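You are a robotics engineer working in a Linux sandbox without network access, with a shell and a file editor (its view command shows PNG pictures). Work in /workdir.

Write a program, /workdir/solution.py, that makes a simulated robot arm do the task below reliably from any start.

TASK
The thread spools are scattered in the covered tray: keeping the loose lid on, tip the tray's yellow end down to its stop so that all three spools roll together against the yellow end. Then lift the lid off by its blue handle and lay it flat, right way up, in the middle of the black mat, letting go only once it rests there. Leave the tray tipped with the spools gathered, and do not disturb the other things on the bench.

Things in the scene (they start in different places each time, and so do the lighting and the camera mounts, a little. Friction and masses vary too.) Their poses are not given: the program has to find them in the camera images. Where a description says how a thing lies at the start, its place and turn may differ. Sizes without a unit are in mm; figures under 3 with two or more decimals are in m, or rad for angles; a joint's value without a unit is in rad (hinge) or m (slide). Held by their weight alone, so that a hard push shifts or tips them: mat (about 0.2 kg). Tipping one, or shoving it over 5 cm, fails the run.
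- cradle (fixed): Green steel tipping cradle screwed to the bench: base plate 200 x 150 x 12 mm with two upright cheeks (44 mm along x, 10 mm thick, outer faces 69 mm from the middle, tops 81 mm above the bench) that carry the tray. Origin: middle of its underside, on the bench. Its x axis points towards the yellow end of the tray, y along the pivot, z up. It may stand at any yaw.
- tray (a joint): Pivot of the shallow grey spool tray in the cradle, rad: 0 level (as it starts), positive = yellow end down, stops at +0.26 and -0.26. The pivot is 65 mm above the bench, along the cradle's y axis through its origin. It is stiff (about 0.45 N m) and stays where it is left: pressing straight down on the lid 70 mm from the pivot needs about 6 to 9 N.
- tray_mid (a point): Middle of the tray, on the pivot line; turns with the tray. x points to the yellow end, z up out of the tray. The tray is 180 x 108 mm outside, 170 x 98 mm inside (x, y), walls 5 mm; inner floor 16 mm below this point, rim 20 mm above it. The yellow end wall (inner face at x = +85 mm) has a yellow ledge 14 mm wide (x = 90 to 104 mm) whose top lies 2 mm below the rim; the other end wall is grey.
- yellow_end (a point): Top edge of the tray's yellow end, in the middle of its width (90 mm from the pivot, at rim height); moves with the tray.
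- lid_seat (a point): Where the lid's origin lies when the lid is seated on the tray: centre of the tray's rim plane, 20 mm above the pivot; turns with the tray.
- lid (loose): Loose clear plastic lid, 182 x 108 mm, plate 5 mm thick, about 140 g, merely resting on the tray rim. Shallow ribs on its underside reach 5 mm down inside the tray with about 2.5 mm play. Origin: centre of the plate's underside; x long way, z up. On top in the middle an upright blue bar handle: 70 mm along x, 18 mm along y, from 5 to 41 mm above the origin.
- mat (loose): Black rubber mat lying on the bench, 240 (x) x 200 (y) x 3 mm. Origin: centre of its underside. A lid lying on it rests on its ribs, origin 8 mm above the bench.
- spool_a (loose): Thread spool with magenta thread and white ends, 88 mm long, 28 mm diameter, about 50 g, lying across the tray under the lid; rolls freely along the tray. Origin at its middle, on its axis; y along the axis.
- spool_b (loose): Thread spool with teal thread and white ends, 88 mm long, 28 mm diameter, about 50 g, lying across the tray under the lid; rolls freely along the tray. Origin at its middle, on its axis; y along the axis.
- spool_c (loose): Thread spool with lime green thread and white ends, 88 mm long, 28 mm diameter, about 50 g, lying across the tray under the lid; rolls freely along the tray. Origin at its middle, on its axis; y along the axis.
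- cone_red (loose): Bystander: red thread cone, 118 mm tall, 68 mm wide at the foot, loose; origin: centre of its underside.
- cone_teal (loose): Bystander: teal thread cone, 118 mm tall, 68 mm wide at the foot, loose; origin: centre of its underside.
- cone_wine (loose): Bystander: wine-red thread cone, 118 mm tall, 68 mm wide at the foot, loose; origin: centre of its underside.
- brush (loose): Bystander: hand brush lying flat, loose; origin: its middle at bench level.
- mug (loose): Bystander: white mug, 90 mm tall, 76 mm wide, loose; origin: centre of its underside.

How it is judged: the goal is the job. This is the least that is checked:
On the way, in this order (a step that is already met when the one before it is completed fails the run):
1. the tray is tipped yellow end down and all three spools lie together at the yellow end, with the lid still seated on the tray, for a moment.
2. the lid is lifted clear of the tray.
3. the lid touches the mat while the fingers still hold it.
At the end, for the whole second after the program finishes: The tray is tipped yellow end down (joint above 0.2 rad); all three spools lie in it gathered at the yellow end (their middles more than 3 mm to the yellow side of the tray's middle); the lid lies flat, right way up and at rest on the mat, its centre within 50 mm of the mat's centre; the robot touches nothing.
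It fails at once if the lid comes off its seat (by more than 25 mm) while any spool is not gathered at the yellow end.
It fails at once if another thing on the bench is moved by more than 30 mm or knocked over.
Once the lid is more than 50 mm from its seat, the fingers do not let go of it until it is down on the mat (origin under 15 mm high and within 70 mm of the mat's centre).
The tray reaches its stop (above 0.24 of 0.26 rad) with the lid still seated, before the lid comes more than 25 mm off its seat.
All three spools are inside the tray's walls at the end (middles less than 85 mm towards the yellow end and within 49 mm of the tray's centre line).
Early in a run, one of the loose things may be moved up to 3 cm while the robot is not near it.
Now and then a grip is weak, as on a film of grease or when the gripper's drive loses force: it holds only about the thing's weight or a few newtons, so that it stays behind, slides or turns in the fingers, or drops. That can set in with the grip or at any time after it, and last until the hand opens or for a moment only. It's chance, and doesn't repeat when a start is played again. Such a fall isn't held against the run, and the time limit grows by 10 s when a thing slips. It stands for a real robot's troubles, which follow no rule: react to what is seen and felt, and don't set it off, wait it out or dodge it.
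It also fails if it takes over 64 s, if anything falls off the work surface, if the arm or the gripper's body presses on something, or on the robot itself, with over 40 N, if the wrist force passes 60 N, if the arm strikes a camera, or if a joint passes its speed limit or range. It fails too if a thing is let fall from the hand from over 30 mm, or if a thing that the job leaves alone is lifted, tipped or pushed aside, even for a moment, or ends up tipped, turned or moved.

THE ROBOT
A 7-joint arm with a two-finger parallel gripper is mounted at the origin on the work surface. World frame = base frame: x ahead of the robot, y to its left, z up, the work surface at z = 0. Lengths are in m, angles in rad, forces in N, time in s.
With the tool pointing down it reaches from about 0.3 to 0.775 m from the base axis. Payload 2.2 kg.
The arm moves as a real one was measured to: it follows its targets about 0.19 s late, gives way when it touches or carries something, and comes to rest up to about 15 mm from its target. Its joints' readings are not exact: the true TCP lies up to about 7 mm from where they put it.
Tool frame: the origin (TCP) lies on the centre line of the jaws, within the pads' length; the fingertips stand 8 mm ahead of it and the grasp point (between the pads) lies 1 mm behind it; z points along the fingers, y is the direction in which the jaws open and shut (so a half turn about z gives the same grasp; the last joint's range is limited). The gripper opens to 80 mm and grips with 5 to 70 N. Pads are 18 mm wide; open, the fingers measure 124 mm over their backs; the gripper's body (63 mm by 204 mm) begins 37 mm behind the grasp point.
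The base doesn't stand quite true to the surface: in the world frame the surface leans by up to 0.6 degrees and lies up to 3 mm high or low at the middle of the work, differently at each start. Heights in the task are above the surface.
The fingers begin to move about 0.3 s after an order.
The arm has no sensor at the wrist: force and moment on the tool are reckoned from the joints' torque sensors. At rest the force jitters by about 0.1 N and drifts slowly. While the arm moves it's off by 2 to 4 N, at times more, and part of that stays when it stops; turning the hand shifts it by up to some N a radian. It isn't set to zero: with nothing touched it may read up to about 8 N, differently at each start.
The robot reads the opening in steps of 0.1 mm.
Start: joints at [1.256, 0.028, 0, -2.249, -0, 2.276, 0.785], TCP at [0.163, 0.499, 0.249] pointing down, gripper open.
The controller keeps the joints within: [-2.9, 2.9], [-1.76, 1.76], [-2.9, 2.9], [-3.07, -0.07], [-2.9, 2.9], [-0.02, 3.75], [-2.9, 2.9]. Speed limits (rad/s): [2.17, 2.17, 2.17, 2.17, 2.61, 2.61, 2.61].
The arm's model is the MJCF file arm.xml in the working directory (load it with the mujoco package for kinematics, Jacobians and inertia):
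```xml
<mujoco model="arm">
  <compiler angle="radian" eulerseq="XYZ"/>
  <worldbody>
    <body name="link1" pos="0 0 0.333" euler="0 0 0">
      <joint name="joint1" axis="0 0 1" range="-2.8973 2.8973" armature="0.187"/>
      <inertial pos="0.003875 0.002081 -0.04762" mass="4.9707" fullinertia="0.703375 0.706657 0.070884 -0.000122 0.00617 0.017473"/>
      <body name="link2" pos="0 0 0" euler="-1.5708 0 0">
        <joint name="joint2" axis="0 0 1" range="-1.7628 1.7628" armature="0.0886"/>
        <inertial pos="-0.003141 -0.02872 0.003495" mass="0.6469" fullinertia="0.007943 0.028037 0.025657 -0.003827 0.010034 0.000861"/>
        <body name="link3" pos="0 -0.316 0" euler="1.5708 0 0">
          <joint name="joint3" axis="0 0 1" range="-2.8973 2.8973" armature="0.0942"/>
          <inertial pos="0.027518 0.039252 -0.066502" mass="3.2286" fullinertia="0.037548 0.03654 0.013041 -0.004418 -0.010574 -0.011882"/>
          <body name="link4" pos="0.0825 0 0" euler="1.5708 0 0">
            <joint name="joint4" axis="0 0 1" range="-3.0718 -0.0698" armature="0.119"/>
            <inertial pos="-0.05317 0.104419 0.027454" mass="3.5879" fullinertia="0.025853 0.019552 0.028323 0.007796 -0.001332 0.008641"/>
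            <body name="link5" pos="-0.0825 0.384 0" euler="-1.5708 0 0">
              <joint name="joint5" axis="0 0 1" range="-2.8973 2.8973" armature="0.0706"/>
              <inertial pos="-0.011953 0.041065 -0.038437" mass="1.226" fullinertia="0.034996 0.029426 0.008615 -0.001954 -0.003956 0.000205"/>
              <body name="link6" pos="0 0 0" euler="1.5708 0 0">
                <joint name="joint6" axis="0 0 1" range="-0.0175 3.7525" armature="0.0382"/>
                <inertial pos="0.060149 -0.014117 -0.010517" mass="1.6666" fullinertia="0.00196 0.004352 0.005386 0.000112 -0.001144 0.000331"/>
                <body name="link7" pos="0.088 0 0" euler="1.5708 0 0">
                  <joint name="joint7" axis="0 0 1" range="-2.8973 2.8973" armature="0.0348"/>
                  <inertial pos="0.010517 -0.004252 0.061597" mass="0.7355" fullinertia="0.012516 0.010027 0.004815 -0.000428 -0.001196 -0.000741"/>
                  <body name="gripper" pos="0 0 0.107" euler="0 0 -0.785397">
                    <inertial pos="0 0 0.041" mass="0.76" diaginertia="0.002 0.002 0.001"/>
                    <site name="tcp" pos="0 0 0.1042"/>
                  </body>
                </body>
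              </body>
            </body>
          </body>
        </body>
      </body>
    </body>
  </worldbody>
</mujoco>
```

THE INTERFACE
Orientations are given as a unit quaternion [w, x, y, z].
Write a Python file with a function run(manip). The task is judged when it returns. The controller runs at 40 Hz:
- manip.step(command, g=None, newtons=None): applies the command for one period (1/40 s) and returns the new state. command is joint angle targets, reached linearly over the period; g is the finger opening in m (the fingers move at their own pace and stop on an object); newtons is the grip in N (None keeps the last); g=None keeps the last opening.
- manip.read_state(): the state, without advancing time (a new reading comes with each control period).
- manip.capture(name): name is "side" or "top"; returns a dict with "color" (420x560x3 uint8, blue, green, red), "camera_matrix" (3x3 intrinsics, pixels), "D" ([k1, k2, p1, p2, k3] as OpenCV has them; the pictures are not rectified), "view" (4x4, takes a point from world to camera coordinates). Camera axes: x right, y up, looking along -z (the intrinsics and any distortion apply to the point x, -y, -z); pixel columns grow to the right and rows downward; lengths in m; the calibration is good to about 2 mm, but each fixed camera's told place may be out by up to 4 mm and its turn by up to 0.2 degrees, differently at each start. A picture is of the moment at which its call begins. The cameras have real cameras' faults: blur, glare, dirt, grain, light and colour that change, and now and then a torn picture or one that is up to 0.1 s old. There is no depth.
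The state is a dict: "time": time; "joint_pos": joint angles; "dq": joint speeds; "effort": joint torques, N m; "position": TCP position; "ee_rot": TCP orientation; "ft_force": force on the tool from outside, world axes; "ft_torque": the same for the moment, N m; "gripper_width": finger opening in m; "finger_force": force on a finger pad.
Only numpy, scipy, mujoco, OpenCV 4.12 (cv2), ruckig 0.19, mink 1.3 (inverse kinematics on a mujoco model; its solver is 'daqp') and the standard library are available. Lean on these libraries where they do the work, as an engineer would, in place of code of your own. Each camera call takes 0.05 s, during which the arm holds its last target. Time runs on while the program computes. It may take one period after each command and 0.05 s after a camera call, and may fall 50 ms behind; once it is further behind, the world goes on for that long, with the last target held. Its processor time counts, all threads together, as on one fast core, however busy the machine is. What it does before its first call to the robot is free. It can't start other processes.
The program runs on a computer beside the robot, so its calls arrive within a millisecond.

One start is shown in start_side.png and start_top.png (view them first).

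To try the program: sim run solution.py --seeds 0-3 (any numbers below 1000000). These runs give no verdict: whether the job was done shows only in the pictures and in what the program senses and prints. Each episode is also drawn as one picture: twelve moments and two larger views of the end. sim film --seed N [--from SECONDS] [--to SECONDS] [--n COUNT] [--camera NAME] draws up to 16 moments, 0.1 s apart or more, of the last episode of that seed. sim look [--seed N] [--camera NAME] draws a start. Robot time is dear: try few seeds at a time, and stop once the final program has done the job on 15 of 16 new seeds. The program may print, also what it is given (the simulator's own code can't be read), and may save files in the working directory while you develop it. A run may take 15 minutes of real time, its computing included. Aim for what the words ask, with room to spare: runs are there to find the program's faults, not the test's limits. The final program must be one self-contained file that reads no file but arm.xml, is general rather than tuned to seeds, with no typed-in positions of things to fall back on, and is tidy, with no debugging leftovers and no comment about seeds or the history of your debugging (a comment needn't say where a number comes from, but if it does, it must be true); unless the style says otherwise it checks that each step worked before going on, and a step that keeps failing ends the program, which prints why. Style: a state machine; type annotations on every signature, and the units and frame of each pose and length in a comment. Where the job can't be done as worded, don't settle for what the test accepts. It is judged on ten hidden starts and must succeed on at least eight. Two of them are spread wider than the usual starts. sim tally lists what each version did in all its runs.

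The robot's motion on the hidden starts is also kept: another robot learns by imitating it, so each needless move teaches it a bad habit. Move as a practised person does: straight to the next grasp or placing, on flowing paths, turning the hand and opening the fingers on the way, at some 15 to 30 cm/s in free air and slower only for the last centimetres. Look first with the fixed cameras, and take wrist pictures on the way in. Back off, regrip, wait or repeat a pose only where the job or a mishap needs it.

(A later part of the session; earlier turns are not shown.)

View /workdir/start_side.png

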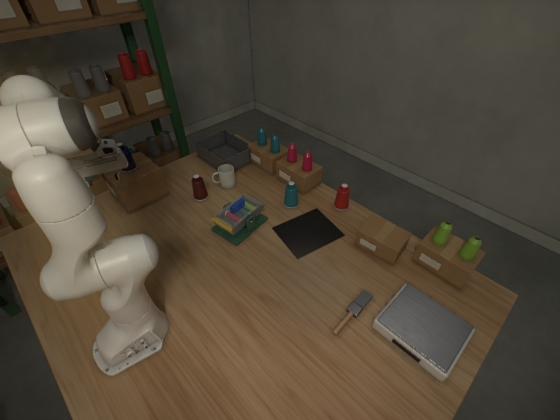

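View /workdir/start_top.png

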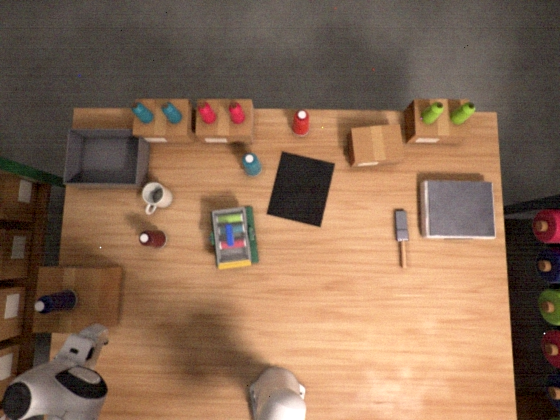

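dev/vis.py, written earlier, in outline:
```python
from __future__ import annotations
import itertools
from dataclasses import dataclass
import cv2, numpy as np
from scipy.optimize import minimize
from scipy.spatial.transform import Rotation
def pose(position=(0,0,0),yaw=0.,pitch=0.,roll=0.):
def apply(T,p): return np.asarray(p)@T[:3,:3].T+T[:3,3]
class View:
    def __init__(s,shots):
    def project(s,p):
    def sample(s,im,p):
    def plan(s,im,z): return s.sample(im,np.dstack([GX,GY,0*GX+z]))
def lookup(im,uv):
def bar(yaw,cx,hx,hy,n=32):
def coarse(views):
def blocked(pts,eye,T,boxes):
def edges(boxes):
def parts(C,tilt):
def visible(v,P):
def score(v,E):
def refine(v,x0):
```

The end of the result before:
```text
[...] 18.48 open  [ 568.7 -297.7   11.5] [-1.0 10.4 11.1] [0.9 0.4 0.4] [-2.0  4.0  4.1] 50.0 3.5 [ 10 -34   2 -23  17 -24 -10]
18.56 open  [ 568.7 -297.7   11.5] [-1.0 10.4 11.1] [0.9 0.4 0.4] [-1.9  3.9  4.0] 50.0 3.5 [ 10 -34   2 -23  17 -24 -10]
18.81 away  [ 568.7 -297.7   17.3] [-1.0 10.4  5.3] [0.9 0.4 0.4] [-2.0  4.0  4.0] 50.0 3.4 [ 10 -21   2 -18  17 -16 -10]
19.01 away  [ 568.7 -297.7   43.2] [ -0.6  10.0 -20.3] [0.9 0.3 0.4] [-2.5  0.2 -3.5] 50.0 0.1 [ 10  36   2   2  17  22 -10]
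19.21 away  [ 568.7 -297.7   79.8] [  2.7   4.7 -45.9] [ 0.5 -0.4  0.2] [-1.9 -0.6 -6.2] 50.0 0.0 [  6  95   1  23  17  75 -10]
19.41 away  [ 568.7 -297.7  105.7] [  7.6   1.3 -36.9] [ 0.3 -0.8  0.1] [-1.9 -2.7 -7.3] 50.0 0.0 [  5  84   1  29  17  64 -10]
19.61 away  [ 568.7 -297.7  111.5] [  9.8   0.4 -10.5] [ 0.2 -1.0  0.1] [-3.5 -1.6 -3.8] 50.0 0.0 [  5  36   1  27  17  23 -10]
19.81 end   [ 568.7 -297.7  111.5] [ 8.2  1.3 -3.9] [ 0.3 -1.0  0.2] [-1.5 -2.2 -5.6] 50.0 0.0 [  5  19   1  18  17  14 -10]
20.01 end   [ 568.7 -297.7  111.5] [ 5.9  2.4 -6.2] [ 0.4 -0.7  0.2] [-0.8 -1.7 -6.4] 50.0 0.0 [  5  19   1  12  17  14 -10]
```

```bash
cd /workdir; cat > dev/pc.py <<'E'
import pickle,sys,glob,numpy as np
sys.path.insert(0,'dev')
from vis import *
rows=[]
for f in sorted(glob.glob('logs/p_*.pkl')):
    log,caps,x,m=pickle.load(open(f,'rb'))
    for nm in('top','side'):
        r=[]
        for n,c,s in caps[6:]:
            if n!=nm: continue
            v=View([c]); u=v.project(np.array([*x[:2],.07])).astype(int)
            r.append(cv2.resize(np.clip(v.im*200,0,255).astype(np.uint8)[u[1]-50:u[1]+50,u[0]-50:u[0]+50],None,fx=4,fy=4,interpolation=cv2.INTER_CUBIC))
        rows.append(np.hstack(r))
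    # lag fit
    ref=np.array([l[1][:3] for l in log if l[0] in('go','down','h')]); me=np.array([l[3]['position'] for l in log if l[0] in('go','down','h')])
    res=[]
    for d in range(6):
        for tau in np.arange(.02,.25,.01):
            y=ref[0].copy();o=[]
            for i in range(len(ref)):
                y=y+(ref[max(0,i-d)]-y)*.025/(tau+.025); o.append(y)
            e=me-o; res.append((np.std(e,0).mean(),d,tau,np.abs(e).max(0),e.mean(0)))
    print(*sorted(res,key=lambda r:r[0])[:3],sep='\n')
cv2.imwrite('pics/z.png',np.vstack(rows))
E
python dev/pc.py
```

View /workdir/pics/z.png

```text
(np.float64(0.004048512676504142), 5, np.float64(0.06), array([0.00885945, 0.00992119, 0.00838593]), array([-0.00221255,  0.00031607, -0.00235076]))
(np.float64(0.004110180695594517), 5, np.float64(0.06999999999999999), array([0.01074247, 0.00777223, 0.00856703]), array([-0.00150724, -0.00082915, -0.00265866]))
(np.float64(0.004171957444724211), 5, np.float64(0.049999999999999996), array([0.010152  , 0.01235877, 0.00820643]), array([-0.00291785,  0.00146128, -0.00204286]))
(np.float64(0.0029732780230603134), 5, np.float64(0.06), array([0.00903355, 0.0070018 , 0.00743135]), array([-0.00355727,  0.00075072, -0.00247786]))
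(np.float64(0.003020388349568463), 4, np.float64(0.07999999999999999), array([0.00988001, 0.00861135, 0.00724948]), array([-0.00415131,  0.00123305, -0.00232389]))
(np.float64(0.0030453095058128408), 4, np.float64(0.09), array([0.00677999, 0.00698036, 0.00743566]), array([-0.00296323,  0.0002684 , -0.00263176]))
```

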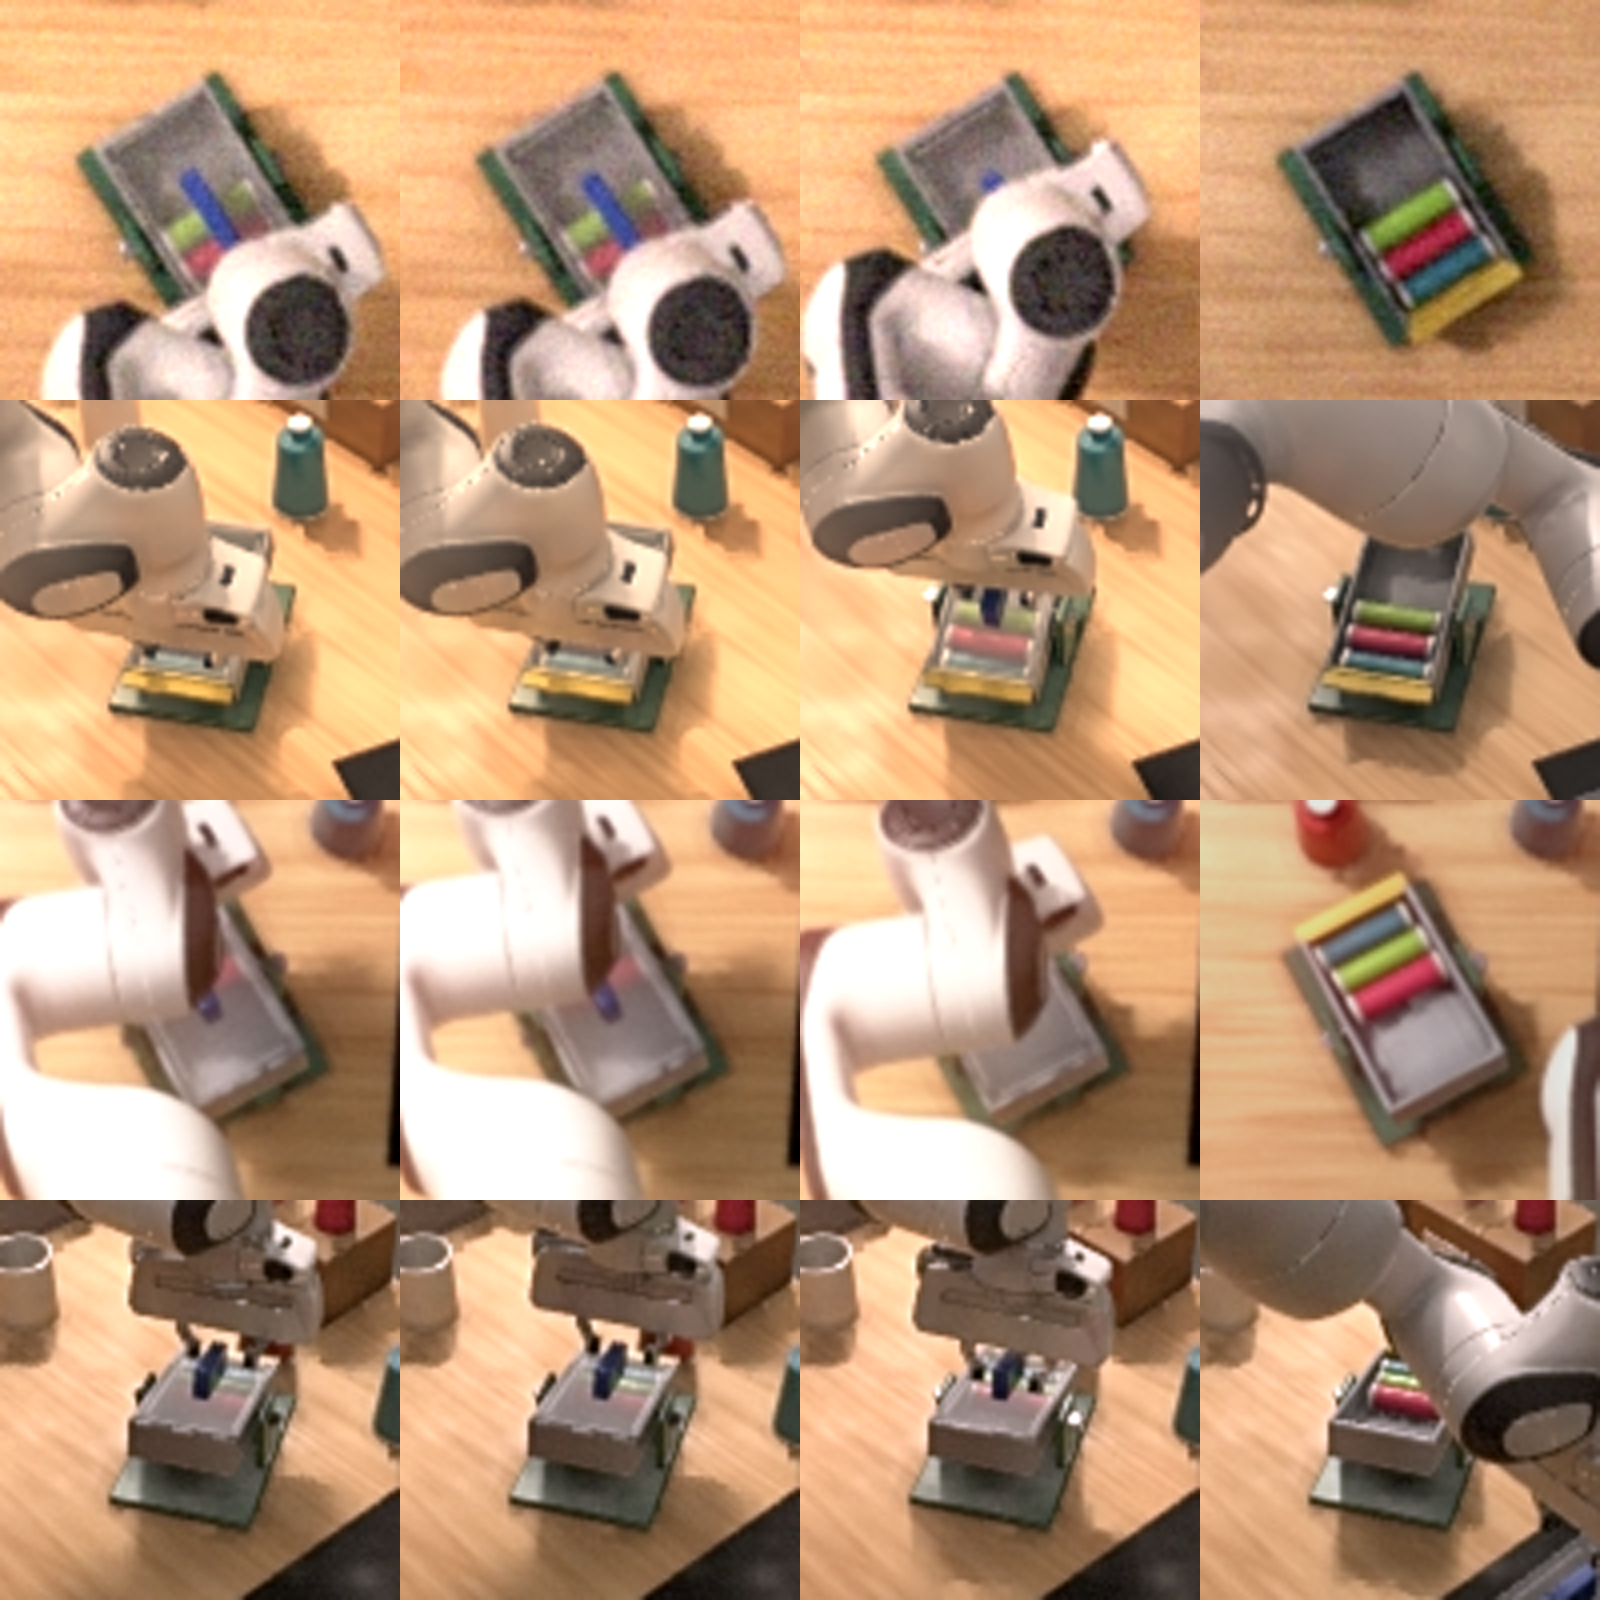

